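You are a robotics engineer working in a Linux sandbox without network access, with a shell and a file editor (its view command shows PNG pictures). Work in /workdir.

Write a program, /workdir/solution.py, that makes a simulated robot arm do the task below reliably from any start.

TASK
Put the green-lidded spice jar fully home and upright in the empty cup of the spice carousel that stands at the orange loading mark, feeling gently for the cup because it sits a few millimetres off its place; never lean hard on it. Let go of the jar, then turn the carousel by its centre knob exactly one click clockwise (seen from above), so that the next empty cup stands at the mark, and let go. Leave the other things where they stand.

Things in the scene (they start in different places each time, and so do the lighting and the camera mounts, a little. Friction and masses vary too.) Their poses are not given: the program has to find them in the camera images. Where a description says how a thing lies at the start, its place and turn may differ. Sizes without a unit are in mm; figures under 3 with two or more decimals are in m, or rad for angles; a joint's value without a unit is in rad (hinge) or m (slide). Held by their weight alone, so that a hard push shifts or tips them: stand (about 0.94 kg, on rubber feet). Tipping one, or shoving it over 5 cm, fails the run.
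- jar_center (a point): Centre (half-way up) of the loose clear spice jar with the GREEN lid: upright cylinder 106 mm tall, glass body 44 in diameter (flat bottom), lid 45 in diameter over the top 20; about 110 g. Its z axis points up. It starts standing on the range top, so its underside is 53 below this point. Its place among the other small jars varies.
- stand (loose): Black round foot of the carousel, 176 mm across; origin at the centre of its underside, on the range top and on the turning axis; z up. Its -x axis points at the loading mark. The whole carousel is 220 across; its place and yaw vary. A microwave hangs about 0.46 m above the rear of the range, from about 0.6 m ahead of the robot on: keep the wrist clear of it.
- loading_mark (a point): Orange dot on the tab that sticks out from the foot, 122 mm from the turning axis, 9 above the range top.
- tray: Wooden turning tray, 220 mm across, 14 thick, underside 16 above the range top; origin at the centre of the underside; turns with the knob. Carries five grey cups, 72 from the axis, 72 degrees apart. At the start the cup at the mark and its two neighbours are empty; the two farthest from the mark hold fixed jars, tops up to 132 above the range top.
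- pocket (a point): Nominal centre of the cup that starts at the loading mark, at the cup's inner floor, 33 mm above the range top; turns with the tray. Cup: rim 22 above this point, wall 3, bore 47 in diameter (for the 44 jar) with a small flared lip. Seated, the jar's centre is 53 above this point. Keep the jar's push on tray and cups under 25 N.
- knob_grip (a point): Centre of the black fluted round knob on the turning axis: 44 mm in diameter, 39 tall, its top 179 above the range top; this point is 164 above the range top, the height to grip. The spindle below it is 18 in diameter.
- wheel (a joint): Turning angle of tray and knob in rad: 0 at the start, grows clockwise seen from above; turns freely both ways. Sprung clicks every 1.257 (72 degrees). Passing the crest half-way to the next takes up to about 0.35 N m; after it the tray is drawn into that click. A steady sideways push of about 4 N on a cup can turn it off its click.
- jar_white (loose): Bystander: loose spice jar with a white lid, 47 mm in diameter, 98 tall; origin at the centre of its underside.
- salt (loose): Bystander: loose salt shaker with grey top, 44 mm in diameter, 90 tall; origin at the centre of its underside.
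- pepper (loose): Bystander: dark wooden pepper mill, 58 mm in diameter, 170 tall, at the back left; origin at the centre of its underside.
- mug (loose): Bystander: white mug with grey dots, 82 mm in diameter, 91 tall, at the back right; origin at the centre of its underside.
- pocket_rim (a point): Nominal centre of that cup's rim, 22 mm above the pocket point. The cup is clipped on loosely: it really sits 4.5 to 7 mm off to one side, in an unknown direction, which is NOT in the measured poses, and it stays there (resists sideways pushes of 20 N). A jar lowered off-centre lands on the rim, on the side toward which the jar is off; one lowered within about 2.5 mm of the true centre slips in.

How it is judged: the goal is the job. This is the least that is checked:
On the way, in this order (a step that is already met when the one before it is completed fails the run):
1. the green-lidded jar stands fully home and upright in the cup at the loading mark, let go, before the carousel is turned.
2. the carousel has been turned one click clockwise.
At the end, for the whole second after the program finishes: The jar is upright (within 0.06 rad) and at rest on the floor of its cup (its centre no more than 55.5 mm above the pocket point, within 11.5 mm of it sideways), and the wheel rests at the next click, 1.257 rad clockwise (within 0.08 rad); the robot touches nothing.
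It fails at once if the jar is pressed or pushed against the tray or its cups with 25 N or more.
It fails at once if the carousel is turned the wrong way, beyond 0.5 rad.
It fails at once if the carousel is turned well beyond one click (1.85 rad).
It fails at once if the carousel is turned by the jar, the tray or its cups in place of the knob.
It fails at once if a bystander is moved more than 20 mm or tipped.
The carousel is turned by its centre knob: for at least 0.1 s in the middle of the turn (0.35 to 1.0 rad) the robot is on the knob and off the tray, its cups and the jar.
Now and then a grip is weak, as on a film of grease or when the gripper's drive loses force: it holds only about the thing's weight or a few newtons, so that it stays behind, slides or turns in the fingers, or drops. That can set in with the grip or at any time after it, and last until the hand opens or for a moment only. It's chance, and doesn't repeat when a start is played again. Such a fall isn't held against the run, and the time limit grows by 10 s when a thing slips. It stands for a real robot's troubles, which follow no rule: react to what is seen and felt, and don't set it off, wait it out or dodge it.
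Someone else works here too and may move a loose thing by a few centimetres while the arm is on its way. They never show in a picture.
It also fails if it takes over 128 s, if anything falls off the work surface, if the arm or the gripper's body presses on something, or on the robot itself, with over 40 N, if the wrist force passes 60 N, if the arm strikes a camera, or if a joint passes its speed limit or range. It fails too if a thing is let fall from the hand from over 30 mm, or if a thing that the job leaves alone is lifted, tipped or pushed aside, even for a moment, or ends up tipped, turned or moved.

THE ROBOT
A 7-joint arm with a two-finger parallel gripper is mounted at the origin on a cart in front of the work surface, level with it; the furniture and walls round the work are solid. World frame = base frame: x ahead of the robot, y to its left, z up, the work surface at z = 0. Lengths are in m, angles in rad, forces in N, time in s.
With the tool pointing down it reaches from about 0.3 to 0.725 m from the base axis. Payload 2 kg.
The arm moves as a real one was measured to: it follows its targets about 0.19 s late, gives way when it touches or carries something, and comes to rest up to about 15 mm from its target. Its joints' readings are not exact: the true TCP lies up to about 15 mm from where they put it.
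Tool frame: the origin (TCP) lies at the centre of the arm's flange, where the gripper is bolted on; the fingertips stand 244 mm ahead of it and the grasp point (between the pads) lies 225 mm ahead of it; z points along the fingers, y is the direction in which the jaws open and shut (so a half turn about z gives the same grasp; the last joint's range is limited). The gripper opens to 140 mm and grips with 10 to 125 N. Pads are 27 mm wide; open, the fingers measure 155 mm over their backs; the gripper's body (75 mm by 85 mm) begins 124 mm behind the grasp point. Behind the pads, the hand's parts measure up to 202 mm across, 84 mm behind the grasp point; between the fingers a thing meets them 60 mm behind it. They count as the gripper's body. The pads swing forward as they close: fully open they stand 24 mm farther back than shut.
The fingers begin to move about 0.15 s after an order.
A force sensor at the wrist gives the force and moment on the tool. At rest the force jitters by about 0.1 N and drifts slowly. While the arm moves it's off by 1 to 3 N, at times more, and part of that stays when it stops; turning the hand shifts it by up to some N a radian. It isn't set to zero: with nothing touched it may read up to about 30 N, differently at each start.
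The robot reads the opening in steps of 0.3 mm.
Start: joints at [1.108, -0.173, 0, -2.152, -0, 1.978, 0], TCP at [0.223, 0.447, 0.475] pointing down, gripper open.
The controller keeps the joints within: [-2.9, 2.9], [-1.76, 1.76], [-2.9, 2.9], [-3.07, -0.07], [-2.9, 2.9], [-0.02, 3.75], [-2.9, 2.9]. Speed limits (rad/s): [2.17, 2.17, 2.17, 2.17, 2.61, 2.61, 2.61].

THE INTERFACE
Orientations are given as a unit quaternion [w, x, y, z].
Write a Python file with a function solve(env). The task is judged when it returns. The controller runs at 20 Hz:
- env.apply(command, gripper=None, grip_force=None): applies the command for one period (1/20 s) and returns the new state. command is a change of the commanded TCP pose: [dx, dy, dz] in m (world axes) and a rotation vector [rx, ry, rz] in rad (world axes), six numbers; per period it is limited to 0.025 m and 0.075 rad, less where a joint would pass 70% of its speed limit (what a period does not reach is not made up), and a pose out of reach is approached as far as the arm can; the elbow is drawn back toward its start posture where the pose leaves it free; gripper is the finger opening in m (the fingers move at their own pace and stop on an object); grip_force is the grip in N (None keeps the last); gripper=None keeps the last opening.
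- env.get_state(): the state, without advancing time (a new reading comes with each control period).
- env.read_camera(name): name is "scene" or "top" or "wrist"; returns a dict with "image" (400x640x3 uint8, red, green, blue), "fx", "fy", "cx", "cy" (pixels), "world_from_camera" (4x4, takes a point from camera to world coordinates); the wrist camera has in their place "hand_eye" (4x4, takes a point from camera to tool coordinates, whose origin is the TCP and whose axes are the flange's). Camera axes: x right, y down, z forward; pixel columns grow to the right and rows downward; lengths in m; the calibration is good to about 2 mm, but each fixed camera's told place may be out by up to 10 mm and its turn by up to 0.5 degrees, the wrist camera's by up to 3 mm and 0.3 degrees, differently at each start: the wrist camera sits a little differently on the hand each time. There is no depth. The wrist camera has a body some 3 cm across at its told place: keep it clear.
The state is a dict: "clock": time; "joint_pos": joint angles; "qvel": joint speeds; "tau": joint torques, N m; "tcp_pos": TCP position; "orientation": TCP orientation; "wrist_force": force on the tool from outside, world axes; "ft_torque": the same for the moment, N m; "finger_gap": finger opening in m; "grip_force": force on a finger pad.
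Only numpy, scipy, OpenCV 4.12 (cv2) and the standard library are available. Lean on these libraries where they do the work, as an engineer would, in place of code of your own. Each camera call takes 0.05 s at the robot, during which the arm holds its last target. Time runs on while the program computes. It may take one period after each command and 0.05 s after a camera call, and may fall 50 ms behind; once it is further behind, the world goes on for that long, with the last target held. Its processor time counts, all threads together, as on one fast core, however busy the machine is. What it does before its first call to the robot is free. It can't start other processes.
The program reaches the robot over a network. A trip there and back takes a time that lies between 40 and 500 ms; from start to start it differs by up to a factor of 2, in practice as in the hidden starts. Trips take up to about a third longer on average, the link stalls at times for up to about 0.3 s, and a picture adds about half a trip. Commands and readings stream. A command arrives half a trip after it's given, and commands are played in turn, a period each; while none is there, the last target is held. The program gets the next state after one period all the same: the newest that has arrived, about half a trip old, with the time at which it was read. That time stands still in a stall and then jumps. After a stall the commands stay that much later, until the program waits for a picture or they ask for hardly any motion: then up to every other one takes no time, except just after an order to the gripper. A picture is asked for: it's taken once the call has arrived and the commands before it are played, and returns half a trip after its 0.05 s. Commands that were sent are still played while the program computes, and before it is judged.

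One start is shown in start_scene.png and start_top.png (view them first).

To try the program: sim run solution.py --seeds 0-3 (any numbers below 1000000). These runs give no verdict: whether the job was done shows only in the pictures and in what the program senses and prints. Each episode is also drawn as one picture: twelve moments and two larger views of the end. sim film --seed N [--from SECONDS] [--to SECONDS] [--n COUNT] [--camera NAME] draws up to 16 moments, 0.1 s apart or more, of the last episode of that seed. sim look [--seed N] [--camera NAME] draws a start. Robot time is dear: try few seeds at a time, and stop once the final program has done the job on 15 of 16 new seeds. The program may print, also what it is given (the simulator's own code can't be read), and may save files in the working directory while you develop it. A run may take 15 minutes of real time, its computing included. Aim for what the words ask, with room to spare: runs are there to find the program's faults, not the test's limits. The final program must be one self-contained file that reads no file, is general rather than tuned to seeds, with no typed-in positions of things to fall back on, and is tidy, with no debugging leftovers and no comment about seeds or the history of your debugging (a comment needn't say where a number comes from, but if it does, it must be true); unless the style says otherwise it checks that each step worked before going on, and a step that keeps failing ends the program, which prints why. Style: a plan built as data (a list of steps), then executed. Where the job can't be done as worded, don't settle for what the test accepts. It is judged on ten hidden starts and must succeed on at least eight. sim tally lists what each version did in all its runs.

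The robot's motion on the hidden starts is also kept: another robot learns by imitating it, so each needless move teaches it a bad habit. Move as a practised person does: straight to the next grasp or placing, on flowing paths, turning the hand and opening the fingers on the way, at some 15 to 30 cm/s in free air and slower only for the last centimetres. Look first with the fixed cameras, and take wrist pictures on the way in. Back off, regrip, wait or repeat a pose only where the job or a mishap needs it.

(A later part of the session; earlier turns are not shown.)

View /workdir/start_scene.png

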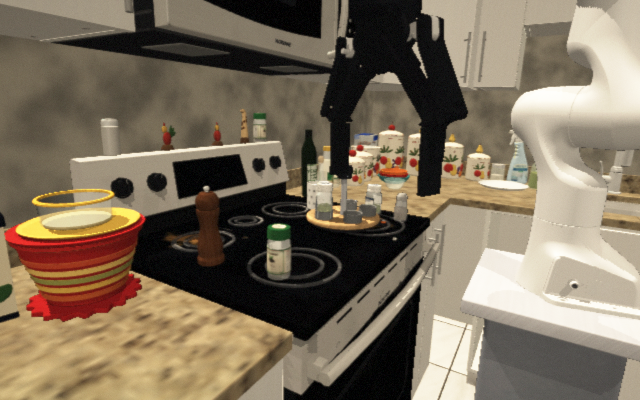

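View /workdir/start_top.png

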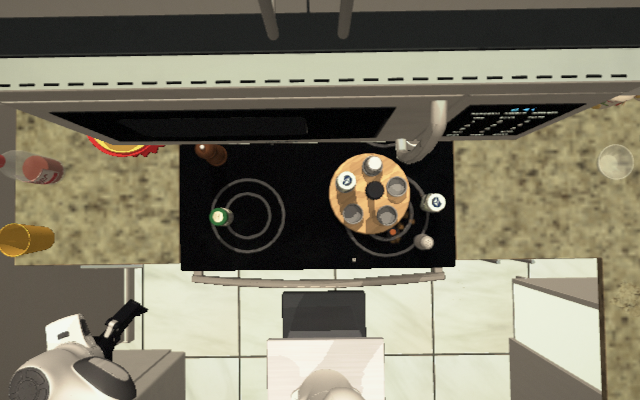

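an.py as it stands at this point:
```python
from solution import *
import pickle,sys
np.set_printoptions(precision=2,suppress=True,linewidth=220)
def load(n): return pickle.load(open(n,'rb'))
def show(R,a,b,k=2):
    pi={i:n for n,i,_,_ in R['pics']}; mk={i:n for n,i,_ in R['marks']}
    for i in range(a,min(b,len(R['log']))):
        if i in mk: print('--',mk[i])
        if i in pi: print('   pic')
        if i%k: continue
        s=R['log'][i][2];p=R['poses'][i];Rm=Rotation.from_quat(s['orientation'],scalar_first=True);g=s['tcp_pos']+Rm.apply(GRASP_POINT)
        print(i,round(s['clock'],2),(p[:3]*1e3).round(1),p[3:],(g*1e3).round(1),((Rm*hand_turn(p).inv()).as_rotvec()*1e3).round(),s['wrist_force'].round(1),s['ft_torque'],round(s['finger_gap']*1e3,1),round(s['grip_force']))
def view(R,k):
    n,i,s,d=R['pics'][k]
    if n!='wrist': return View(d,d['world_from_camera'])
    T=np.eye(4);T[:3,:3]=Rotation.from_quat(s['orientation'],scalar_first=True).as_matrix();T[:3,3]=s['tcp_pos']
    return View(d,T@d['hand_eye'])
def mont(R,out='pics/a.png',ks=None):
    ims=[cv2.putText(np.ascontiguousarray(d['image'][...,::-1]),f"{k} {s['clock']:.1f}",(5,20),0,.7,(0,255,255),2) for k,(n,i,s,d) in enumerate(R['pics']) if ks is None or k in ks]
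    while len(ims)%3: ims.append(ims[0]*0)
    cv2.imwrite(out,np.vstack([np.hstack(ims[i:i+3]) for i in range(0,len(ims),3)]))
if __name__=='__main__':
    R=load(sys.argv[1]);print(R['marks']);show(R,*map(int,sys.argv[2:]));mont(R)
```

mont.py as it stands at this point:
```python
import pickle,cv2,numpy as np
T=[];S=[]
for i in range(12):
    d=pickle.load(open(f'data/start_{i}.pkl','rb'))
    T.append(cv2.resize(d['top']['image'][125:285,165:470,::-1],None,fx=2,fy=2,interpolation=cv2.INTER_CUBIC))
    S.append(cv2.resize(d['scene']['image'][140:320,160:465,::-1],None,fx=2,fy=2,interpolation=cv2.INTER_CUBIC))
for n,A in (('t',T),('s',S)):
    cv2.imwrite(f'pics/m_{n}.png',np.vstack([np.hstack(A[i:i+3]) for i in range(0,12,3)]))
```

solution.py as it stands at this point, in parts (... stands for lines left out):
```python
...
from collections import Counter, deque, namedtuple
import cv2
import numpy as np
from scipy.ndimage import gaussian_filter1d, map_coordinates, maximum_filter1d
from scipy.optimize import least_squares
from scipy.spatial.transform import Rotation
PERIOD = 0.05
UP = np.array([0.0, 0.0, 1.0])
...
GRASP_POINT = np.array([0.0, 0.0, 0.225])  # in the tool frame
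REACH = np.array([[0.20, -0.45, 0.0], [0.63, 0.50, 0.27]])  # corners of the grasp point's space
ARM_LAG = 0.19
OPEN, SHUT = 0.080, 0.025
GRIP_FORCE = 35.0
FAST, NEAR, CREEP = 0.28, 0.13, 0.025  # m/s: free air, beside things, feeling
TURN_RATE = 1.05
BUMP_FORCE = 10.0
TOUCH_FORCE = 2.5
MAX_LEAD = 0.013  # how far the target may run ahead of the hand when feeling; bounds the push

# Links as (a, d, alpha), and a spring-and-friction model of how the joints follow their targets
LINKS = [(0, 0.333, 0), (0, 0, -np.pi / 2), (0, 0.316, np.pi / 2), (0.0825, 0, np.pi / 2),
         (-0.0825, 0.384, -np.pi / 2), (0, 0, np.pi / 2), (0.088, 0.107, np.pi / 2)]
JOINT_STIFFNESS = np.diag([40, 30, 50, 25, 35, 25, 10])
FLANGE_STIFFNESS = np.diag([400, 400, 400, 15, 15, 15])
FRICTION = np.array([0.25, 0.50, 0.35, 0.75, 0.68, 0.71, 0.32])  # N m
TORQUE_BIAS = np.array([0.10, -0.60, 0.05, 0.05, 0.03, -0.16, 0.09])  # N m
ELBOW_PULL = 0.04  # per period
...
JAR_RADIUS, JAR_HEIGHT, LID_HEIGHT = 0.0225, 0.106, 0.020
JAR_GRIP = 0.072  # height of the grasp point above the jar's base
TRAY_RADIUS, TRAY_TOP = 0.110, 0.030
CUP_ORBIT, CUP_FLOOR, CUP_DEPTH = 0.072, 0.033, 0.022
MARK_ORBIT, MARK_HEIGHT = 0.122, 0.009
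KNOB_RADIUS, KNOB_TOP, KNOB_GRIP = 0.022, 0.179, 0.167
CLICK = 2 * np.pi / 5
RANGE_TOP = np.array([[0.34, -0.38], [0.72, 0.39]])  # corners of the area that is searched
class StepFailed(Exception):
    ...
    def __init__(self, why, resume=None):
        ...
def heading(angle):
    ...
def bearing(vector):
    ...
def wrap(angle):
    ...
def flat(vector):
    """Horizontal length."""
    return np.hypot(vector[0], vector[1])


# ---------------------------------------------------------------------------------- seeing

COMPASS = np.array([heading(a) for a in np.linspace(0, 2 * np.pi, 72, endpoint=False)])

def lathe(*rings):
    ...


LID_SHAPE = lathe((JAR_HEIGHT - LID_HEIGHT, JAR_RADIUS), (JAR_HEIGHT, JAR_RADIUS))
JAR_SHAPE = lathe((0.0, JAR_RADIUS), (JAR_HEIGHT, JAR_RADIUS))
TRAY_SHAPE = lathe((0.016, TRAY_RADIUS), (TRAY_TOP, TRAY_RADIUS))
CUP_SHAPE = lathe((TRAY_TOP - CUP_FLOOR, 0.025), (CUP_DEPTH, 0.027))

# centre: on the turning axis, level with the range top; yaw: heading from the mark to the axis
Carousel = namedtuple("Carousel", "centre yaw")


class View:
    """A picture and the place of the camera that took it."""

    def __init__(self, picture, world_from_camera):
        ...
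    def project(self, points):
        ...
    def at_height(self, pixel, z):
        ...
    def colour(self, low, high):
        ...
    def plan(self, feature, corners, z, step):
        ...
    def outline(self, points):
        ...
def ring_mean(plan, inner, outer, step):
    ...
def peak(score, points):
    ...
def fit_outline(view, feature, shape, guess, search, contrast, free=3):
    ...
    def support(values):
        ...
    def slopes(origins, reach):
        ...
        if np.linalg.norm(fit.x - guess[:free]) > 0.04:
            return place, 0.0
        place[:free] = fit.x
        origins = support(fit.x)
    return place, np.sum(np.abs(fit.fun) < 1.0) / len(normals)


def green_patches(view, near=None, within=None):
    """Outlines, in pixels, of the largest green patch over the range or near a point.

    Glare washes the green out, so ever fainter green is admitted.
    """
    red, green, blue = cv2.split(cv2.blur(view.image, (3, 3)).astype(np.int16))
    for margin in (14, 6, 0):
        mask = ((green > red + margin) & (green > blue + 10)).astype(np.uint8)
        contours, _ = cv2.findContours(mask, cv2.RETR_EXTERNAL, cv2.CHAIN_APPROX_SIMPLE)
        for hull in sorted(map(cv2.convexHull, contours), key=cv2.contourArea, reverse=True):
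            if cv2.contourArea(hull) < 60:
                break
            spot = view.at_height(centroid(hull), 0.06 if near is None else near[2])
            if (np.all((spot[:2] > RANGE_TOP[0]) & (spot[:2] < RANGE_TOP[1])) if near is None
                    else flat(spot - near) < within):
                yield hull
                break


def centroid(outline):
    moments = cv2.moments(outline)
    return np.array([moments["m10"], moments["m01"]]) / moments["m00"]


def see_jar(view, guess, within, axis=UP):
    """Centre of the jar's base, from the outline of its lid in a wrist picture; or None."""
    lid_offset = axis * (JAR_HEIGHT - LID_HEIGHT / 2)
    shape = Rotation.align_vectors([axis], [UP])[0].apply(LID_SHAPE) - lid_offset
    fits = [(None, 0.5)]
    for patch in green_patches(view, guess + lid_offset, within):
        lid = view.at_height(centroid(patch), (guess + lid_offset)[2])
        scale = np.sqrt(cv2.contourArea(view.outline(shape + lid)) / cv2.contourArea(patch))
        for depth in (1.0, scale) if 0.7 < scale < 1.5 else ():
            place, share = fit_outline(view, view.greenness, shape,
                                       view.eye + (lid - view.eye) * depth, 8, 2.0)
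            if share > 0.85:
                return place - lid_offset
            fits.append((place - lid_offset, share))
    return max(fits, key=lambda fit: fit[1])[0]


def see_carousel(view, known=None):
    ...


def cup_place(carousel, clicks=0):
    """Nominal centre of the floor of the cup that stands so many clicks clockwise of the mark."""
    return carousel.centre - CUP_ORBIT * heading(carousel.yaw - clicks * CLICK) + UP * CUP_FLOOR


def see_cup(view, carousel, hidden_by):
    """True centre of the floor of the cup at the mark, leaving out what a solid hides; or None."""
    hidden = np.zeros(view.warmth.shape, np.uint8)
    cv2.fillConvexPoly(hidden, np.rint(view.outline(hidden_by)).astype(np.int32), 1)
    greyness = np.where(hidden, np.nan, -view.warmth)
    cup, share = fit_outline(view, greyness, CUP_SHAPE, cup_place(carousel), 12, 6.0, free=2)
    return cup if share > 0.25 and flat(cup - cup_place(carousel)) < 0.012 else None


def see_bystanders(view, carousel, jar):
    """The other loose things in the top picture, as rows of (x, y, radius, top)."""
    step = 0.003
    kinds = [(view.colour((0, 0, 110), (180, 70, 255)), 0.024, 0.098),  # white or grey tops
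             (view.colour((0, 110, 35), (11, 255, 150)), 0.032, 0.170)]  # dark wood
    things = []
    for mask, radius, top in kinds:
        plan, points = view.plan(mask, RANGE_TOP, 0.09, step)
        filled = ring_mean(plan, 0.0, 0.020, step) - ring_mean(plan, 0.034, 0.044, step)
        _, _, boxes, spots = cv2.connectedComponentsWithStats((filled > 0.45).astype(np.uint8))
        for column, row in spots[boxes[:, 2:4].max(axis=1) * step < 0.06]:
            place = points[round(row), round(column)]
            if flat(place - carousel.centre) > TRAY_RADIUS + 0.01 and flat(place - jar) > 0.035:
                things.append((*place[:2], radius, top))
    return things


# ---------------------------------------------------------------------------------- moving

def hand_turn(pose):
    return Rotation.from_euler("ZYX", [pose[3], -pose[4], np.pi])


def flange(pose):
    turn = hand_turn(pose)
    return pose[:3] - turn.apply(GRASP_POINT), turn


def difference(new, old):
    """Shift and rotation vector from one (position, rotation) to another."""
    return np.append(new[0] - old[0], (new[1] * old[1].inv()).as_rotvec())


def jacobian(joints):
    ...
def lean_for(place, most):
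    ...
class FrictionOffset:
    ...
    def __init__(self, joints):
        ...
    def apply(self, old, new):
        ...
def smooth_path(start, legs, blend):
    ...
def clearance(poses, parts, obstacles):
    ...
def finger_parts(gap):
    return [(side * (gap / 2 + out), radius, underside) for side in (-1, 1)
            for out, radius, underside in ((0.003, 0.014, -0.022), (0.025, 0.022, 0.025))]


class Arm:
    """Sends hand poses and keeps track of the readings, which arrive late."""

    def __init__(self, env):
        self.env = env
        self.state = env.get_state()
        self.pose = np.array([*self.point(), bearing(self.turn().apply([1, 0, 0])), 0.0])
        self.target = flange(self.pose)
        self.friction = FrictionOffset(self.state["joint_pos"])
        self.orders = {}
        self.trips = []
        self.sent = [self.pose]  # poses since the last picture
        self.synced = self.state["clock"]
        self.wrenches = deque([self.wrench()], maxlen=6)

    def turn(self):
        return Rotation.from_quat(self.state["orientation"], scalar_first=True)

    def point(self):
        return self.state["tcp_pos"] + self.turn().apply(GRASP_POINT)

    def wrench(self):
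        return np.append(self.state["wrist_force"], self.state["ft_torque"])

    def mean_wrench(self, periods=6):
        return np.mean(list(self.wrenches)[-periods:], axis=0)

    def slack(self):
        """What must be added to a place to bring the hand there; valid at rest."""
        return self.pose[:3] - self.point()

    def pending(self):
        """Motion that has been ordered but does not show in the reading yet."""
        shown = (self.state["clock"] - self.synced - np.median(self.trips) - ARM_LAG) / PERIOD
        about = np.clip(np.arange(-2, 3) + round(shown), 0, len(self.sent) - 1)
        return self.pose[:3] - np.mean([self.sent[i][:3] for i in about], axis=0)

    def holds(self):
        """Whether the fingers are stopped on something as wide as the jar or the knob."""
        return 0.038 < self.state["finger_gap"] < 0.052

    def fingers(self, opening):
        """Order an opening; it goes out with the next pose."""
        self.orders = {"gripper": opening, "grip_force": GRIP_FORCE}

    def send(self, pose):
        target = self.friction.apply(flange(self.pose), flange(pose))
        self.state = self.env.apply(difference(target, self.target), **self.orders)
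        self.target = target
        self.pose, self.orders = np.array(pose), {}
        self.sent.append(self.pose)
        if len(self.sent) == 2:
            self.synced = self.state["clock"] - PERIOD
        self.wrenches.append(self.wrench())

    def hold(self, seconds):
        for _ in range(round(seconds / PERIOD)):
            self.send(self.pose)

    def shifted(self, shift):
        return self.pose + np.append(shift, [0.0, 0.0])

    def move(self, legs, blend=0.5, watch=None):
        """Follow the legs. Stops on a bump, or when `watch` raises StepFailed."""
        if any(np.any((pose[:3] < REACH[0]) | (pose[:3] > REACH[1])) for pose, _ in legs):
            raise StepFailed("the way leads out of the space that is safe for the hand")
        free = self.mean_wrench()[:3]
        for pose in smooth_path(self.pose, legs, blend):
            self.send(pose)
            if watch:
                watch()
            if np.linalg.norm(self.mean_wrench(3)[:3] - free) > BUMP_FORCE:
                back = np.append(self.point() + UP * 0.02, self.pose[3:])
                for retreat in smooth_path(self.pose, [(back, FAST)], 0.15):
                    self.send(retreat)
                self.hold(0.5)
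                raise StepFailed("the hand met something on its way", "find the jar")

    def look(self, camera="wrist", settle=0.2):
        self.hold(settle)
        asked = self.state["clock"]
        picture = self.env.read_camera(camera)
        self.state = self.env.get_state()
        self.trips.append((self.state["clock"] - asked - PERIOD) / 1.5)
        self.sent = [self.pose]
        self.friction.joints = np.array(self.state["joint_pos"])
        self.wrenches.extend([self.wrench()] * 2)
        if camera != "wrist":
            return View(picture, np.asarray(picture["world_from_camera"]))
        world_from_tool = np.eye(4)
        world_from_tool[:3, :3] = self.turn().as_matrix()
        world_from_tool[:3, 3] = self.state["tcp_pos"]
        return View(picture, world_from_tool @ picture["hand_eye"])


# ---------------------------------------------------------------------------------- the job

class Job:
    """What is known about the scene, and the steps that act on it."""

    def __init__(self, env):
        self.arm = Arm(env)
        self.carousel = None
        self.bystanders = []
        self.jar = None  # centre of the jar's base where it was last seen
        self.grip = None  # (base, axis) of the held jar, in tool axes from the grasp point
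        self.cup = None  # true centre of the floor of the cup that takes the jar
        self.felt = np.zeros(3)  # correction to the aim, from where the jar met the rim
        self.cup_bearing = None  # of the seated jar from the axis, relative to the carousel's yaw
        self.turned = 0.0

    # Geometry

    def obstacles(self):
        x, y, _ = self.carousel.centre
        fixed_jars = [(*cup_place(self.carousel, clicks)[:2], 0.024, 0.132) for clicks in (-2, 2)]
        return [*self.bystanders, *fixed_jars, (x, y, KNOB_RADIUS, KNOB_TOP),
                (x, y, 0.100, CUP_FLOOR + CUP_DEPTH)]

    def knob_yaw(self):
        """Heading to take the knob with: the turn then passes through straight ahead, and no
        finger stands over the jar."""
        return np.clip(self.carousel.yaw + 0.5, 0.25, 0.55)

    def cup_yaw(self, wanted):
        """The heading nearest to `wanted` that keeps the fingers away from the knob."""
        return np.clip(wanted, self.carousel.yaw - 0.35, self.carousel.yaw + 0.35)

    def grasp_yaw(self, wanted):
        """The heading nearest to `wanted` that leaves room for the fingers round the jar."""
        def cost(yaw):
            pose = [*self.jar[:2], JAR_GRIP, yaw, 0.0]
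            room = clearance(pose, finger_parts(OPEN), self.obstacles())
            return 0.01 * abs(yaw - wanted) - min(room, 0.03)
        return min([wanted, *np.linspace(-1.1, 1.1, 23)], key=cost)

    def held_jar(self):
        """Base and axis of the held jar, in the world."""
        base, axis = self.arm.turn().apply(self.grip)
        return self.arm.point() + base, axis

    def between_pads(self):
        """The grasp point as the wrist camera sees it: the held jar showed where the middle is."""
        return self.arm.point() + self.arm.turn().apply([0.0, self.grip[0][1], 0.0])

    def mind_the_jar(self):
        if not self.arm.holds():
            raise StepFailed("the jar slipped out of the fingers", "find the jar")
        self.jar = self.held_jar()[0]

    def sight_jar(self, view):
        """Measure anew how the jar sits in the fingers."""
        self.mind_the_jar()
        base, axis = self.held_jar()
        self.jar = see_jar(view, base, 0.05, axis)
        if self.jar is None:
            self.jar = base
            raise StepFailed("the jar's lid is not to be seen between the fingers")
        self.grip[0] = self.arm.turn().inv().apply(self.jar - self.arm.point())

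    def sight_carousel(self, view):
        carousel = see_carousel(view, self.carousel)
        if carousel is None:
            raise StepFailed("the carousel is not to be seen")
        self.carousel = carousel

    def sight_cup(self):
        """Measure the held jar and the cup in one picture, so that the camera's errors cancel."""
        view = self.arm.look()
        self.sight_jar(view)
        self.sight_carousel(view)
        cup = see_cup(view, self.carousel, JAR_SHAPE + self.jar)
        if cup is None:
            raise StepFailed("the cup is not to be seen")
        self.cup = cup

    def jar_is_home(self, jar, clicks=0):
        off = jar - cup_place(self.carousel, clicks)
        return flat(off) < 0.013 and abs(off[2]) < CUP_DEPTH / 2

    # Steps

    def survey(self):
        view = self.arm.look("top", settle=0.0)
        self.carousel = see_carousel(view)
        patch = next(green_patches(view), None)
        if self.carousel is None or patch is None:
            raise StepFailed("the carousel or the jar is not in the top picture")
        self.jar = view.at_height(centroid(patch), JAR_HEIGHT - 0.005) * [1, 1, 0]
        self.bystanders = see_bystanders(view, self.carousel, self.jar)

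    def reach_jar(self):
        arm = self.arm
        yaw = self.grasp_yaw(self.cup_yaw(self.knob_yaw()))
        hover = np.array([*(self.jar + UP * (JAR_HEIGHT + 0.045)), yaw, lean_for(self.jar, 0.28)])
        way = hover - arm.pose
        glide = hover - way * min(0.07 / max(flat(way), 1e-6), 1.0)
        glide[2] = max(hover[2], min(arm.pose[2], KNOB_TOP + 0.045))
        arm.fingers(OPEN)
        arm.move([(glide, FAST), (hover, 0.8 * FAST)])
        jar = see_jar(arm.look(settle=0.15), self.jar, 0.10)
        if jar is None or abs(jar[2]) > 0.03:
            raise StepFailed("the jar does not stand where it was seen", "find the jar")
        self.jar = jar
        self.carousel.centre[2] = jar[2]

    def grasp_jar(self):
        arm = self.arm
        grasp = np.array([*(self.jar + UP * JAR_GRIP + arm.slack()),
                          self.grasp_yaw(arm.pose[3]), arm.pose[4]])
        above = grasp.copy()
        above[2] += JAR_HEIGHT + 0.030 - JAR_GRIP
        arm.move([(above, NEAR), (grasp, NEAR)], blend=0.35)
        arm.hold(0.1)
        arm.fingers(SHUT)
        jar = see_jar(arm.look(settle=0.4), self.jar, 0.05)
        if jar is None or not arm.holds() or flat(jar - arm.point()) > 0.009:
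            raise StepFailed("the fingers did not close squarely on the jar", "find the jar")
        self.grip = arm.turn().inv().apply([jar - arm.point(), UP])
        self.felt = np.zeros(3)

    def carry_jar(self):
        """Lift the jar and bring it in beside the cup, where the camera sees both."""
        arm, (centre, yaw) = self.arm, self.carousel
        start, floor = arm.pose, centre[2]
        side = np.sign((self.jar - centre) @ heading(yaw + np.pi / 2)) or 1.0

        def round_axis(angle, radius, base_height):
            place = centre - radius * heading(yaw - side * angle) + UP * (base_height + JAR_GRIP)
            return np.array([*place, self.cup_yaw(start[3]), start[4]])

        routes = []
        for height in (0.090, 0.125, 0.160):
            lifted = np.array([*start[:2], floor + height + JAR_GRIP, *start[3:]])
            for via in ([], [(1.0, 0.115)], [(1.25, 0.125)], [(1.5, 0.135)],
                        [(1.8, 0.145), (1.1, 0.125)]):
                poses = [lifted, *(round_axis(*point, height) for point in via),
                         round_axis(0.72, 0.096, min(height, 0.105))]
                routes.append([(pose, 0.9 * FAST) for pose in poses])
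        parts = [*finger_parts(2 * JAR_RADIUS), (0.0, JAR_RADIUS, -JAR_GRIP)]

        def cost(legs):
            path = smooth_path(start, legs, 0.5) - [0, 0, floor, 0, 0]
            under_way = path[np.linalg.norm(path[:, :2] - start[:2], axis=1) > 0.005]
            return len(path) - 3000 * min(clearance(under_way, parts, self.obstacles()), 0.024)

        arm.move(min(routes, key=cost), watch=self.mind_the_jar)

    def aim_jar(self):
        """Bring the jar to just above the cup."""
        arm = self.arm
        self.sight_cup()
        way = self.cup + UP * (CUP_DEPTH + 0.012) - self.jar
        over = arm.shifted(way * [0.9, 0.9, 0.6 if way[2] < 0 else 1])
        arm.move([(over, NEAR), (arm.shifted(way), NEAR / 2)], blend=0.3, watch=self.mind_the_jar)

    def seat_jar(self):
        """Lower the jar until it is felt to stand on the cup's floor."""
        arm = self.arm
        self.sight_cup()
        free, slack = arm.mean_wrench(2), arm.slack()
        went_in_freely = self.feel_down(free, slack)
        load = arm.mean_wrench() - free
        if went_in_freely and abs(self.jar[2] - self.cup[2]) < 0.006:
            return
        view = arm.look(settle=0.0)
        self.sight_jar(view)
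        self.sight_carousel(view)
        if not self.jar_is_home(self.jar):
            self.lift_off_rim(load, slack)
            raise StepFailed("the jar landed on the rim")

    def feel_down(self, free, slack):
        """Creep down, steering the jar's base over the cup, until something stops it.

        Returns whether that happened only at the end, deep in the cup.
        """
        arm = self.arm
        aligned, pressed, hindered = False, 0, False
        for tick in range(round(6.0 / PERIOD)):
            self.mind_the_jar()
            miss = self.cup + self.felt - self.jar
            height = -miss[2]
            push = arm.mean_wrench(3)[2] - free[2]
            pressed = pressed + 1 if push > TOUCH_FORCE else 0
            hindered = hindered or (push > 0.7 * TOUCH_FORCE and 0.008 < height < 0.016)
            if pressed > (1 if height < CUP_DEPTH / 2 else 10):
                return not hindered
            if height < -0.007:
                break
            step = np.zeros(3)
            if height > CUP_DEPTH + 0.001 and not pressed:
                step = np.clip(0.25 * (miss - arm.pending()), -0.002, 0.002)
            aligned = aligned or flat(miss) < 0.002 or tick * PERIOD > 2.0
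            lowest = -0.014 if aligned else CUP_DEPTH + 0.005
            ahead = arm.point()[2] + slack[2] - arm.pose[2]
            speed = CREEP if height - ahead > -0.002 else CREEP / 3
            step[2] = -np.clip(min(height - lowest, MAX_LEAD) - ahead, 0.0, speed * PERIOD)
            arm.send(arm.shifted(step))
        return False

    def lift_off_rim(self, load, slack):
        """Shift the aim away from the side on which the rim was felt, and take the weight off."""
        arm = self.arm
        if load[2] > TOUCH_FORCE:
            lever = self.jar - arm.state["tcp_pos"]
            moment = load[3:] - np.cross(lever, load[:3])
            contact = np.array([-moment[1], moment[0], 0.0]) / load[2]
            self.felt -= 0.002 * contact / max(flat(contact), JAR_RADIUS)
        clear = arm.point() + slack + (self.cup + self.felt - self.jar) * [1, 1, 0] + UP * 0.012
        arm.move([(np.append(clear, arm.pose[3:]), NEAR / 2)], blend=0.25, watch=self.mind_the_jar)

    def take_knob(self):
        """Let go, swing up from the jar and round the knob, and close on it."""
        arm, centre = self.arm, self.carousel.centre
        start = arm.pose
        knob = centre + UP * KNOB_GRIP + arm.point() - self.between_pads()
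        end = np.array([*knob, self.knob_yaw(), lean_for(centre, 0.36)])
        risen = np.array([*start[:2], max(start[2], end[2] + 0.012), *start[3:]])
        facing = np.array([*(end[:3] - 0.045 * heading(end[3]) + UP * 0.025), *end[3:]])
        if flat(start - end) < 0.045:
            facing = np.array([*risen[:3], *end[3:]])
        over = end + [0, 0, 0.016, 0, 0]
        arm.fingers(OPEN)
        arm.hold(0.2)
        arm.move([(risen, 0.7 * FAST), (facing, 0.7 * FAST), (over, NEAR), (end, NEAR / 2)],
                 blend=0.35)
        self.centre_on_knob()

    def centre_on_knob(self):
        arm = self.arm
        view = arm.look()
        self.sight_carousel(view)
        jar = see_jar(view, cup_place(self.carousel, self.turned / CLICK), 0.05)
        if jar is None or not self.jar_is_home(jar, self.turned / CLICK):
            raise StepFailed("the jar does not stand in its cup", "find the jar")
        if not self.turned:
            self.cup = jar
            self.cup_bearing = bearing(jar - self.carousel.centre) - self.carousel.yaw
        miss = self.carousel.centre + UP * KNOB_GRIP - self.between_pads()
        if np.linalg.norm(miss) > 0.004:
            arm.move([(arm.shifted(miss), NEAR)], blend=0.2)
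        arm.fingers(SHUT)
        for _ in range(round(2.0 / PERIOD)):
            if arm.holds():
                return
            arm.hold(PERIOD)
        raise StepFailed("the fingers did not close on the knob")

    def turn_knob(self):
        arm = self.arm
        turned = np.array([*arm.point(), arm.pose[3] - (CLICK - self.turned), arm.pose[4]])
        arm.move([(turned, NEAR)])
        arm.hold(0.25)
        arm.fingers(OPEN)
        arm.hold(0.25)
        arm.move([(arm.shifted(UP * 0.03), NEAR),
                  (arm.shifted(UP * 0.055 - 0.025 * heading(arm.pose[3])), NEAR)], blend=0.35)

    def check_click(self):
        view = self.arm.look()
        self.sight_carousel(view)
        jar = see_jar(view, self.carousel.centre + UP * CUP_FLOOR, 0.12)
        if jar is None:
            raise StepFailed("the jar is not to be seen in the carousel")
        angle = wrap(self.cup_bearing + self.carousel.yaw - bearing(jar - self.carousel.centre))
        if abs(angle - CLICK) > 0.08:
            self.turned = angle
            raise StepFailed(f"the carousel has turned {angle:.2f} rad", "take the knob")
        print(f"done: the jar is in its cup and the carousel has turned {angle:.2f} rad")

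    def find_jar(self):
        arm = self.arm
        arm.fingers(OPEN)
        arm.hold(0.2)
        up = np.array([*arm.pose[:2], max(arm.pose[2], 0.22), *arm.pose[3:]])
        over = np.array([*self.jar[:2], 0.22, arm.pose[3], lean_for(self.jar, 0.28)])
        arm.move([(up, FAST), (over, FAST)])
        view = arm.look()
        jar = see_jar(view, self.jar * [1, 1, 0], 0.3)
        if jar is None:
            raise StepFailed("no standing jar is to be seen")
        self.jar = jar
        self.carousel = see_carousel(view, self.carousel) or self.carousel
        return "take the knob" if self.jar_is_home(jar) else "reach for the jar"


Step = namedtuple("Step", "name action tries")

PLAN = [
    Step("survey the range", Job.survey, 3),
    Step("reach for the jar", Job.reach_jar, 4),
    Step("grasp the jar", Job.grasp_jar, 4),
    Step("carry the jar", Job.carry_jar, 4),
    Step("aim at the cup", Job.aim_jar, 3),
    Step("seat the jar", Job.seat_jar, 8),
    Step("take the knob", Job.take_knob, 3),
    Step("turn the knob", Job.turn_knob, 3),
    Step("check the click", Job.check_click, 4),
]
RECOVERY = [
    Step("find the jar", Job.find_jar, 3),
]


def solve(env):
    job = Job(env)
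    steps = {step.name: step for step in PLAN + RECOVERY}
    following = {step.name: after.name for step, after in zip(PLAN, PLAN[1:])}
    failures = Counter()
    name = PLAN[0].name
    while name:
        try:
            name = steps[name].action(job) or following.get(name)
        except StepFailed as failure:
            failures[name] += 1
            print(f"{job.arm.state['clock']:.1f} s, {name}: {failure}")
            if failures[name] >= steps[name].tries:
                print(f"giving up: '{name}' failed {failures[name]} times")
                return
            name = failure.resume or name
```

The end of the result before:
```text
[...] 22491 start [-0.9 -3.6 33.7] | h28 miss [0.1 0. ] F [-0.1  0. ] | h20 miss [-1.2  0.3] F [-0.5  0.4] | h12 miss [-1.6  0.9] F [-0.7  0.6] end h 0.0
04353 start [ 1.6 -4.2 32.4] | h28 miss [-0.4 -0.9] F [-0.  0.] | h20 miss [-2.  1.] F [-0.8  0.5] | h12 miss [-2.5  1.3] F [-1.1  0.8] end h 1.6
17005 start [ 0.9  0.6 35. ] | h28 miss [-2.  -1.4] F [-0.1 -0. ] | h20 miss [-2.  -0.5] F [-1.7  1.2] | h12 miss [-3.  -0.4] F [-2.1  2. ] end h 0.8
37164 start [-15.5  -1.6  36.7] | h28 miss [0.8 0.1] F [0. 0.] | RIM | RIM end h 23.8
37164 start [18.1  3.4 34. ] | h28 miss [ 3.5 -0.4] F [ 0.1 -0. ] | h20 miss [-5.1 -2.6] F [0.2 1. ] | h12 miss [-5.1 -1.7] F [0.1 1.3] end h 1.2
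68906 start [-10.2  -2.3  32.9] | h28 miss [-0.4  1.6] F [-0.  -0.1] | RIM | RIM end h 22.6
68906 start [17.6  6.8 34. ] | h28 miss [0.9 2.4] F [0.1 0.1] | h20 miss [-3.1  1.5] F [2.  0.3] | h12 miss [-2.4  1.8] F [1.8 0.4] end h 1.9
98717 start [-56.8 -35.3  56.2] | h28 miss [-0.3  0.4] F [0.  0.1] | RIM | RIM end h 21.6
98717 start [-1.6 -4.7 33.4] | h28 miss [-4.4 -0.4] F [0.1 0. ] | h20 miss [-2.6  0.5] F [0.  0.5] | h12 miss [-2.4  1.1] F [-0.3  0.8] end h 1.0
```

```bash
cd /workdir; cp solution.py old/sol_v2.py; python3 - <<'E'
s=open('solution.py').read()
def rep(a,b):
    global s
    assert s.count(a)==1,(s.count(a),a)
    s=s.replace(a,b)
def between(a,b,new):
    global s
    i=s.index(a);j=s.index(b,i) if b else len(s);s=s[:i]+new+s[j:]
rep("BUMP_FORCE = 10.0","BUMP_FORCE = 12.0")
rep("""
# Links as""","""AIM_BIAS = np.array([-0.0018, 0.0007, 0.0])  # ahead, left, up: measured from contacts in the cup

# Links as""")
rep("""    \"\"\"A step did not work. `resume` names the step to go on from (None: the same one).\"\"\"""","""    \"\"\"A step did not work. `resume` names a step to go on from in place of its usual fallback.\"\"\"""")
rep("""
# centre: on the""","""KNOB_SHAPE = lathe((KNOB_TOP - 0.037, KNOB_RADIUS), (KNOB_TOP - 0.002, KNOB_RADIUS))

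# centre: on the""")
between("def see_cup(","# ---------------------------------------------------------------------------------- moving",'''def see_cup(view, carousel, hidden_by):
    """True centre of the floor of the cup at the mark, leaving out what a solid hides; or None."""
    hidden = np.zeros(view.warmth.shape, np.uint8)
    cv2.fillConvexPoly(hidden, np.rint(view.outline(hidden_by)).astype(np.int32), 1)
    greyness = np.where(hidden, np.nan, -view.warmth)
    cup, share = fit_outline(view, greyness, CUP_SHAPE, cup_place(carousel), 12, 6.0, free=2)
    return cup if share > 0.25 and flat(cup - cup_place(carousel)) < 0.013 else None


def see_knob(view, carousel):
    """The point at which to grip the knob. Where its outline is lost, the tray's axis serves."""
    blue = view.image[..., 2].astype(np.float32)
    middle = view.project(carousel.centre + UP * KNOB_GRIP)
    black = np.median(cv2.getRectSubPix(blue, (15, 15), tuple(middle.tolist())))
    foot, share = fit_outline(view, -np.minimum(blue, black + 50), KNOB_SHAPE, carousel.centre,
                              10, 4.0, free=2)
    return (foot if share > 0.25 else carousel.centre) + UP * KNOB_GRIP


def see_bystanders(view, carousel, jar):
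    """The other loose things in the top picture, as (x, y, radius, top)."""
    step = 0.003
    kinds = [(view.colour((0, 0, 110), (180, 70, 255)), 0.024, 0.098),  # white or grey tops
             (view.colour((0, 110, 35), (11, 255, 150)), 0.032, 0.170)]  # dark wood
    things = []
    for mask, radius, top in kinds:
        plan, points = view.plan(mask, RANGE_TOP + [[-0.05], [0.05]], 0.09, step)
        filled = ring_mean(plan, 0.0, 0.020, step) - ring_mean(plan, 0.034, 0.044, step)
        _, _, boxes, spots = cv2.connectedComponentsWithStats((filled > 0.45).astype(np.uint8))
        for column, row in spots[boxes[:, 2:4].max(axis=1) * step < 0.06]:
            place = points[round(row), round(column)]
            if (within(place, RANGE_TOP) and flat(place - jar) > 0.035
                    and flat(place - carousel.centre) > TRAY_RADIUS + 0.01):
                things.append((*place[:2], radius, top))
    return things


''')
rep('''    return np.hypot(vector[0], vector[1])
''','''    return np.hypot(vector[0], vector[1])


def within(point, corners):
    low, high = corners
    return np.all((point[:len(low)] >= low) & (point[:len(low)] <= high))
''')
s=s.replace("near=None, within=None","near=None, spread=None").replace("guess, within, axis","guess, spread, axis").replace("lid_offset, within)","lid_offset, spread)")
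rep("""            if (np.all((spot[:2] > RANGE_TOP[0]) & (spot[:2] < RANGE_TOP[1])) if near is None
                    else flat(spot - near) < within):""","""            if within(spot, RANGE_TOP) if near is None else flat(spot - near) < spread:""")
rep("(0.025, 0.022, 0.025))]","(0.020, 0.022, 0.042))]")
between("    def move(self, legs","    def look(self",'''    def move(self, legs, blend=0.5, watch=None, rebound=0.02):
        """Follow the legs. Stops when `watch` raises StepFailed, and rises by `rebound` on a bump."""
        if not all(within(pose, REACH) for pose, _ in legs):
            raise StepFailed("the way leads out of the space that is safe for the hand")
        free = np.median(self.wrenches, axis=0)[:3]
        for pose in smooth_path(self.pose, legs, blend):
            self.send(pose)
            if watch:
                watch()
            if np.linalg.norm(np.median(self.wrenches, axis=0)[:3] - free) > BUMP_FORCE:
                back = np.append(self.point() + UP * rebound, self.pose[3:])
                for retreat in smooth_path(self.pose, [(back, FAST)], 0.15):
                    self.send(retreat)
                self.hold(0.6)
                raise StepFailed("the hand met something on its way")

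''')
rep("maxlen=6)","maxlen=5)");rep("periods=6)","periods=5)")
between("class Job:",None,'''class Job:
    """What is known about the scene, and the steps that act on it."""

    def __init__(self, env):
        self.arm = Arm(env)
        self.carousel = None
        self.bystanders = []
        self.jar = None  # centre of the jar's base, as last known
        self.grip = None  # base and axis of the held jar, in tool axes from the grasp point
        self.route = []  # poses by which the jar was carried, from where it stood
        self.cup = None  # true centre of the floor of the cup that takes the jar
        self.felt = []  # corrections to the aim, one for each landing on the rim
        self.turned = 0.0  # clockwise angle of the carousel

    # Geometry

    def obstacles(self):
        x, y, _ = self.carousel.centre
        fixed_jars = [(*cup_place(self.carousel, clicks)[:2], 0.024, 0.132) for clicks in (-2, 2)]
        return [*self.bystanders, *fixed_jars, (x, y, KNOB_RADIUS, KNOB_TOP),
                (x, y, CUP_ORBIT + 0.028, CUP_FLOOR + CUP_DEPTH)]

    def knob_yaw(self):
        """Heading to take the knob with: the turn then passes through straight ahead, and no
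        finger stands over the jar."""
        return np.clip(self.carousel.yaw + 0.5, 0.25, 0.55)

    def cup_yaw(self, wanted):
        """The heading nearest to `wanted` that keeps the fingers away from the knob."""
        return np.clip(wanted, self.carousel.yaw - 0.35, self.carousel.yaw + 0.35)

    def grasp_yaw(self, wanted):
        """The heading nearest to `wanted` that leaves room for the fingers round the jar."""
        def cost(yaw):
            pose = [*self.jar[:2], JAR_GRIP, yaw, 0.0]
            room = clearance(pose, finger_parts(OPEN), self.obstacles())
            return 0.008 * abs(yaw - wanted) - min(room, 0.02)
        return min([wanted, *np.linspace(-1.0, 1.1, 22)], key=cost)

    def aim(self):
        """Where the jar's base is to go."""
        bias = Rotation.from_euler("z", self.arm.pose[3]).apply(AIM_BIAS)
        return self.cup + bias + sum(self.felt)

    def held_jar(self):
        """Base and axis of the held jar, in the world."""
        base, axis = self.arm.turn().apply(self.grip)
        return self.arm.point() + base, axis

    def between_pads(self):
        """The grasp point as the wrist camera sees it: the held jar showed where the middle is."""
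        return self.arm.point() + self.arm.turn().apply([0.0, self.grip[0][1], 0.0])

    def jar_is_home(self):
        off = self.jar - cup_place(self.carousel, self.turned / CLICK)
        return flat(off) < 0.014 and abs(off[2]) < CUP_DEPTH / 2

    # Sensing

    def mind_the_jar(self):
        if not self.arm.holds():
            raise StepFailed("the jar slipped out of the fingers", "find the jar")
        self.jar = self.held_jar()[0]

    def sight_held_jar(self, view):
        """Measure anew how the jar sits in the fingers."""
        self.mind_the_jar()
        jar = see_jar(view, self.jar, 0.05, self.held_jar()[1])
        if jar is None:
            raise StepFailed("the jar's lid is not to be seen between the fingers")
        self.jar = jar
        self.grip[0] = self.arm.turn().inv().apply(jar - self.arm.point())

    def sight_carousel(self, view):
        carousel = see_carousel(view, self.carousel)
        if carousel is None:
            raise StepFailed("the carousel is not to be seen")
        self.carousel = carousel

    def sight_cup(self, settle):
        """Measure the held jar and the cup in one picture, so that the camera's errors cancel."""
        view = self.arm.look(settle=settle)
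        self.sight_held_jar(view)
        self.sight_carousel(view)
        cup = see_cup(view, self.carousel, JAR_SHAPE + self.jar)
        self.cup = cup_place(self.carousel) if cup is None else cup

    # Steps

    def survey(self):
        view = self.arm.look("top", settle=0.0)
        self.carousel = see_carousel(view)
        patch = next(green_patches(view), None)
        if self.carousel is None or patch is None:
            raise StepFailed("the carousel or the jar is not in the top picture")
        self.jar = view.at_height(centroid(patch), JAR_HEIGHT - 0.005) * [1, 1, 0]
        self.bystanders = see_bystanders(view, self.carousel, self.jar)

    def reach_jar(self):
        """Glide to just above the jar and see where it stands by now."""
        arm = self.arm
        yaw = self.grasp_yaw(self.cup_yaw(self.knob_yaw()))
        hover = np.array([*(self.jar + UP * (JAR_HEIGHT + 0.045)), yaw, lean_for(self.jar, 0.28)])
        way = hover - arm.pose
        glide = hover - way * 0.07 / max(flat(way), 0.07)
        glide[2] = max(hover[2], min(arm.pose[2], KNOB_TOP + 0.045))
        arm.fingers(OPEN)
        arm.move([(glide, FAST), (hover, 0.8 * FAST)])
        jar = see_jar(arm.look(settle=0.15), self.jar, 0.10)
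        if jar is None or abs(jar[2]) > 0.03:
            raise StepFailed("the jar does not stand where it was seen")

        # Either the jar was moved or the top camera is out by this much: allow for both.
        dx, dy, dz = jar - self.jar
        self.bystanders += [(x + dx, y + dy, *size) for x, y, *size in self.bystanders]
        self.carousel = self.carousel._replace(centre=self.carousel.centre + [dx / 2, dy / 2, dz])
        self.jar = jar

    def grasp_jar(self):
        arm = self.arm
        grasp = np.array([*(self.jar + UP * JAR_GRIP + arm.slack()),
                          self.grasp_yaw(arm.pose[3]), arm.pose[4]])
        above = grasp + [0, 0, JAR_HEIGHT + 0.030 - JAR_GRIP, 0, 0]
        arm.move([(above, NEAR), (grasp, NEAR)], blend=0.35)
        arm.hold(0.1)
        arm.fingers(SHUT)
        jar = see_jar(arm.look(settle=0.35), self.jar, 0.05)
        if jar is None or not arm.holds() or flat(jar - arm.point()) > 0.009:
            raise StepFailed("the fingers did not close squarely on the jar")
        self.grip = arm.turn().inv().apply([jar - arm.point(), UP])
        self.route, self.felt = [arm.pose], []

    def carry_jar(self):
        """Lift the jar and bring it in beside the cup, where the camera sees both."""
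        arm, (centre, yaw) = self.arm, self.carousel
        start, floor = arm.pose, centre[2]
        side = 1.0 if (self.jar - centre) @ heading(yaw + np.pi / 2) > 0 else -1.0

        def round_axis(angle, radius, base_height):
            place = centre - radius * heading(yaw - side * angle) + UP * (base_height + JAR_GRIP)
            return np.array([*place, self.cup_yaw(start[3]), start[4]])

        routes = []
        for height in (0.098, 0.125, 0.160):
            lifted = np.array([*start[:2], max(floor + height + JAR_GRIP, start[2]), *start[3:]])
            for via in ([], [(1.0, 0.115)], [(1.25, 0.125)], [(1.5, 0.135)],
                        [(1.8, 0.145), (1.1, 0.125)]):
                poses = [lifted, *(round_axis(*point, height) for point in via),
                         round_axis(0.72, 0.096, min(height, 0.105))]
                routes.append([(pose, 0.9 * FAST) for pose in poses])
        parts = [*finger_parts(2 * JAR_RADIUS), (0.0, JAR_RADIUS, -JAR_GRIP)]

        def cost(legs):
            path = smooth_path(start, legs, 0.5) - [0, 0, floor, 0, 0]
            under_way = path[np.linalg.norm(path[:, :2] - start[:2], axis=1) > 0.005]
            return len(path) - 3000 * min(clearance(under_way, parts, self.obstacles()), 0.024)

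        legs = min(routes, key=cost)
        self.route[1:] = [pose for pose, _ in legs]
        arm.move(legs, watch=self.mind_the_jar)

    def aim_jar(self):
        """Bring the jar to just above the cup."""
        arm = self.arm
        self.sight_cup(settle=0.1)
        way = self.aim() + UP * (CUP_DEPTH + 0.012) - self.jar
        over = arm.shifted(way * [0.9, 0.9, 0.6 if way[2] < 0 else 1])
        arm.move([(over, NEAR), (arm.shifted(way), NEAR / 2)], blend=0.3, watch=self.mind_the_jar)

    def seat_jar(self):
        """Lower the jar until it is felt to stand on the cup's floor."""
        arm = self.arm
        self.sight_cup(settle=0.2)
        free, slack = arm.mean_wrench(2), arm.slack()
        if self.feel_down(free, slack) and abs(self.jar[2] - self.cup[2]) < 0.006:
            return
        load = arm.mean_wrench() - free
        view = arm.look(settle=0.0)
        self.sight_held_jar(view)
        self.sight_carousel(view)
        if not self.jar_is_home():
            self.lift_off_rim(load, slack)
            raise StepFailed("the jar landed on the rim",
                             "set the jar down" if len(self.felt) >= 4 else None)

    def feel_down(self, free, slack):
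        """Creep down, steering the jar's base over the cup, until something stops it.

        Returns whether the jar went in freely and was then felt to stop.
        """
        arm = self.arm
        aligned, pressed, hindered = False, 0, False
        for tick in range(round(7.0 / PERIOD)):
            self.mind_the_jar()
            miss = self.aim() - self.jar
            height = -miss[2]
            push = arm.mean_wrench(3)[2] - free[2]
            pressed = pressed + 1 if push > TOUCH_FORCE else 0
            hindered = hindered or (push > 0.7 * TOUCH_FORCE and 0.008 < height < 0.016)
            if pressed > (1 if height < CUP_DEPTH / 2 else 8):
                return not hindered
            if height < -0.007:
                break
            step = np.zeros(3)
            if height > CUP_DEPTH + 0.001 and not pressed:
                step = np.clip(0.25 * (miss - arm.pending()), -0.002, 0.002)
            aligned = aligned or flat(miss) < 0.002 or tick * PERIOD > 2.0
            lowest = -0.014 if aligned else CUP_DEPTH + 0.005
            lead = arm.point()[2] + slack[2] - arm.pose[2]
            speed = CREEP if height - lead > -0.002 else CREEP / 3
            step[2] = -np.clip(min(height - lowest, MAX_LEAD) - lead, 0.0, speed * PERIOD)
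            arm.send(arm.shifted(step))
        return False

    def lift_off_rim(self, load, slack):
        """Shift the aim away from the side on which the rim was felt, and take the weight off."""
        arm = self.arm
        moment = load[3:] - np.cross(self.jar - arm.state["tcp_pos"], load[:3])
        contact = np.array([-moment[1], moment[0], 0.0]) / max(load[2], TOUCH_FORCE)
        self.felt.append(-(0.002 + 0.001 * len(self.felt)) * contact
                         / max(flat(contact), JAR_RADIUS))
        clear = arm.point() + slack + (self.aim() - self.jar) * [1, 1, 0] + UP * 0.012
        arm.move([(np.append(clear, arm.pose[3:]), NEAR / 2)], blend=0.25, watch=self.mind_the_jar)

    def reach_knob(self):
        """Let go, and swing up from the jar until the open fingers stand round the knob."""
        arm, centre = self.arm, self.carousel.centre
        knob = centre + UP * KNOB_GRIP + arm.point() - self.between_pads()
        start, end = arm.pose, np.array([*knob, self.knob_yaw(), lean_for(centre, 0.36)])
        risen = np.array([*start[:2], max(start[2], end[2] + 0.012), *start[3:]])
        facing = np.array([*(knob - 0.045 * heading(end[3]) + UP * 0.025), *end[3:]])
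        if flat(start - end) < 0.045:
            facing[:3] = risen[:3]
        arm.fingers(OPEN)
        arm.hold(0.2)
        arm.move([(risen, 0.7 * FAST), (facing, 0.7 * FAST), (end + [0, 0, 0.016, 0, 0], NEAR),
                  (end, NEAR / 2)], blend=0.35)

    def grip_knob(self):
        """See that the jar stands home, then close softly: a jolt this high up rocks the stand."""
        arm = self.arm
        view = arm.look()
        self.sight_carousel(view)
        jar = see_jar(view, cup_place(self.carousel, self.turned / CLICK), 0.05)
        self.jar = self.jar if jar is None else jar
        if jar is None or not self.jar_is_home():
            raise StepFailed("the jar does not stand in its cup")
        miss = see_knob(view, self.carousel) - self.between_pads()
        if flat(miss) > 0.006:
            arm.move([(arm.shifted(miss), NEAR)], blend=0.25)
            miss = np.zeros(3)
        for opening in np.linspace(0.056, 0.040, 5):
            arm.fingers(opening)
            arm.send(arm.shifted(miss / 5))
        arm.fingers(SHUT)
        for _ in range(round(2.0 / PERIOD)):
            arm.hold(PERIOD)
            if arm.holds() and arm.state["grip_force"] > 0:
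                return
        raise StepFailed("the fingers did not close on the knob")

    def turn_knob(self):
        arm = self.arm
        turned = np.array([*arm.point(), arm.pose[3] - (CLICK - self.turned), arm.pose[4]])
        arm.move([(turned, NEAR)], rebound=0.0)
        arm.hold(0.2)

    def leave_knob(self):
        arm = self.arm
        arm.fingers(OPEN)
        arm.hold(0.2)
        arm.move([(arm.shifted(UP * 0.03), NEAR),
                  (arm.shifted(UP * 0.05 - 0.025 * heading(arm.pose[3])), NEAR)], blend=0.35)

    def check_click(self):
        """The jar tells by how many clicks the tray has turned, the cup at the mark how exactly."""
        view = self.arm.look()
        self.sight_carousel(view)
        centre = self.carousel.centre
        jar = see_jar(view, centre + UP * CUP_FLOOR, 0.12)
        if jar is None:
            raise StepFailed("the jar is not to be seen in the carousel")
        self.jar = jar
        self.turned = wrap(bearing(self.cup - centre) - bearing(jar - centre))
        cup = see_cup(view, self.carousel, JAR_SHAPE + jar)
        if cup is not None and abs(self.turned - CLICK) < 0.2:
            self.turned = CLICK + wrap(self.carousel.yaw - bearing(centre - cup))
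        if abs(self.turned - CLICK) > 0.07:
            raise StepFailed(f"the carousel has turned {self.turned:.2f} rad", "reach for the knob")
        if not self.jar_is_home():
            raise StepFailed("the jar does not stand in its cup")
        print(f"done: the jar is home and the carousel has turned {self.turned:.2f} rad")

    # Steps for mishaps; each returns the name of the step to go on with

    def set_jar_down(self):
        """Stand the jar where it came from, to grip it afresh: it may have turned in the fingers."""
        arm = self.arm
        stood, *way = self.route
        rest = stood + [0, 0, arm.point()[2] - self.jar[2] - JAR_GRIP, 0, 0]
        risen = np.array([*arm.pose[:2], way[-1][2], *arm.pose[3:]])
        arm.move([(risen, NEAR), *((pose, 0.9 * FAST) for pose in reversed(way)),
                  (rest + [0, 0, 0.015, 0, 0], NEAR), (rest, CREEP)], watch=self.mind_the_jar)
        arm.hold(0.3)
        return "find the jar"

    def find_jar(self):
        """Open the hand, rise and look for the jar."""
        arm = self.arm
        arm.fingers(OPEN)
        arm.hold(0.2)
        risen = np.array([*arm.pose[:2], max(arm.pose[2], KNOB_TOP + 0.035), *arm.pose[3:]])
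        over = np.array([min(self.jar[0], 0.53), self.jar[1], KNOB_TOP + 0.035, arm.pose[3],
                         lean_for(self.jar, 0.28)])
        arm.move([(risen, FAST), (over, FAST)], blend=0.35)
        view = arm.look()
        floor = self.carousel.centre[2]
        jar = see_jar(view, np.append(self.jar[:2], floor), 0.3)
        if jar is None:
            raise StepFailed("no standing jar is to be seen")
        self.jar = jar
        if flat(jar - self.carousel.centre) < TRAY_RADIUS:
            self.sight_carousel(view)
            if self.jar_is_home():
                return "reach for the knob"
        elif abs(jar[2] - floor) < 0.015:
            return "grasp the jar" if flat(jar - arm.point()) < 0.05 else "reach for the jar"
        raise StepFailed("the jar stands neither on the range nor in its cup")


# name, action, the step to go on from if it fails, and the failures at which to give up
Step = namedtuple("Step", "name action fallback limit")

PLAN = [
    Step("survey the range", Job.survey, "survey the range", 3),
    Step("reach for the jar", Job.reach_jar, "find the jar", 4),
    Step("grasp the jar", Job.grasp_jar, "find the jar", 4),
    Step("carry the jar", Job.carry_jar, "carry the jar", 4),
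    Step("aim at the cup", Job.aim_jar, "carry the jar", 4),
    Step("seat the jar", Job.seat_jar, "seat the jar", 10),
    Step("reach for the knob", Job.reach_knob, "find the jar", 3),
    Step("grip the knob", Job.grip_knob, "find the jar", 3),
    Step("turn the knob", Job.turn_knob, "leave the knob", 3),
    Step("leave the knob", Job.leave_knob, "check the click", 3),
    Step("check the click", Job.check_click, "check the click", 4),
]
MISHAPS = [
    Step("set the jar down", Job.set_jar_down, "set the jar down", 2),
    Step("find the jar", Job.find_jar, "find the jar", 3),
]


def solve(env):
    job = Job(env)
    steps = {step.name: step for step in PLAN + MISHAPS}
    following = {step.name: after.name for step, after in zip(PLAN, PLAN[1:])}
    failures = Counter()
    name = PLAN[0].name
    while name:
        step = steps[name]
        try:
            name = step.action(job) or following.get(name)
        except StepFailed as failure:
            failures[name] += 1
            print(f"{job.arm.state['clock']:.1f} s, {name}: {failure}")
            if failures[name] >= step.limit:
                print(f"giving up: '{name}' failed {step.limit} times")
                return
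            name = failure.resume or step.fallback
''')
open('solution.py','w').write(s)
w=open('wrap.txt').read()
w=w.replace("RECOVERY","MISHAPS").replace("def _sc2(s):\n    _sc(s);","def _sc2(s,settle):\n    _sc(s,settle);")
open('wrap.txt','w').write(w)
E
cat > t12.py <<'E'
from an import *
import glob
for i in range(12):
    d=pickle.load(open(f'data/start_{i}.pkl','rb'))['top']
    v=View(d,d['world_from_camera']);c=see_carousel(v);j=v.at_height(centroid(next(green_patches(v))),.1);b=see_bystanders(v,c,j)
    print(i,j[:2],[tuple(np.round(x,2).tolist()[k] for k in (0,1,3)) for x in b])
for f in sorted(glob.glob('data/r_*')):
    R=load(f);car=see_carousel(view(R,0));tk=[i for m,i,_ in R['marks'] if m=='turn the knob']
    k=max(k for k,p in enumerate(R['pics']) if p[1]<=tk[0]);v=view(R,k);c=see_carousel(v,car);print((see_knob(v,c)-c.centre)*1e3)
E
python3 t12.py
```

```text
0 [0.52 0.28] [(0.54, -0.27, 0.1), (0.66, -0.26, 0.1), (0.4, -0.25, 0.1), (0.66, -0.22, 0.1)]
1 [ 0.53 -0.23] [(0.42, -0.26, 0.1), (0.66, -0.2, 0.1), (0.45, 0.36, 0.1), (0.64, 0.28, 0.17)]
2 [ 0.56 -0.19] [(0.44, -0.23, 0.1), (0.67, -0.2, 0.1), (0.48, 0.34, 0.1)]
3 [ 0.44 -0.22] [(0.52, -0.3, 0.1), (0.67, -0.22, 0.1), (0.41, 0.33, 0.1), (0.64, 0.25, 0.17), (0.65, 0.27, 0.17)]
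4 [ 0.5  -0.24] [(0.64, -0.35, 0.1), (0.37, -0.29, 0.1), (0.65, -0.2, 0.1), (0.43, 0.35, 0.1)]
5 [0.44 0.31] [(0.66, -0.36, 0.1), (0.42, -0.31, 0.1), (0.51, -0.26, 0.1), (0.67, -0.21, 0.1), (0.63, 0.25, 0.17)]
6 [ 0.4  -0.19] [(0.67, -0.37, 0.1), (0.52, -0.28, 0.1), (0.67, -0.21, 0.1), (0.45, 0.3, 0.1), (0.66, 0.29, 0.17)]
7 [ 0.49 -0.23] [(0.55, -0.28, 0.1), (0.67, -0.21, 0.1), (0.41, 0.33, 0.1)]
8 [ 0.4  -0.24] [(0.67, -0.37, 0.1), (0.7, -0.31, 0.1), (0.48, -0.28, 0.1), (0.68, -0.23, 0.1), (0.43, 0.28, 0.1), (0.64, 0.25, 0.17)]
9 [ 0.42 -0.17] [(0.67, -0.37, 0.1), (0.44, -0.28, 0.1), (0.64, -0.26, 0.1), (0.69, -0.2, 0.1), (0.45, 0.32, 0.1)]
10 [0.39 0.24] [(0.68, -0.29, 0.1), (0.44, -0.27, 0.1), (0.53, -0.26, 0.1), (0.67, -0.2, 0.1), (0.7, -0.17, 0.1), (0.64, 0.29, 0.17)]
11 [ 0.4  -0.19] [(0.39, -0.29, 0.1), (0.65, -0.22, 0.1), (0.41, 0.25, 0.1)]
[ -0.89   0.88 167.  ]
[  0.15   3.67 167.  ]
[ -0.71   0.54 167.  ]
[  0.1    1.95 167.  ]
[  0.85   3.32 167.  ]
[  0.69   3.42 167.  ]
[ -0.36   0.56 167.  ]
[  0.18   1.66 167.  ]
```

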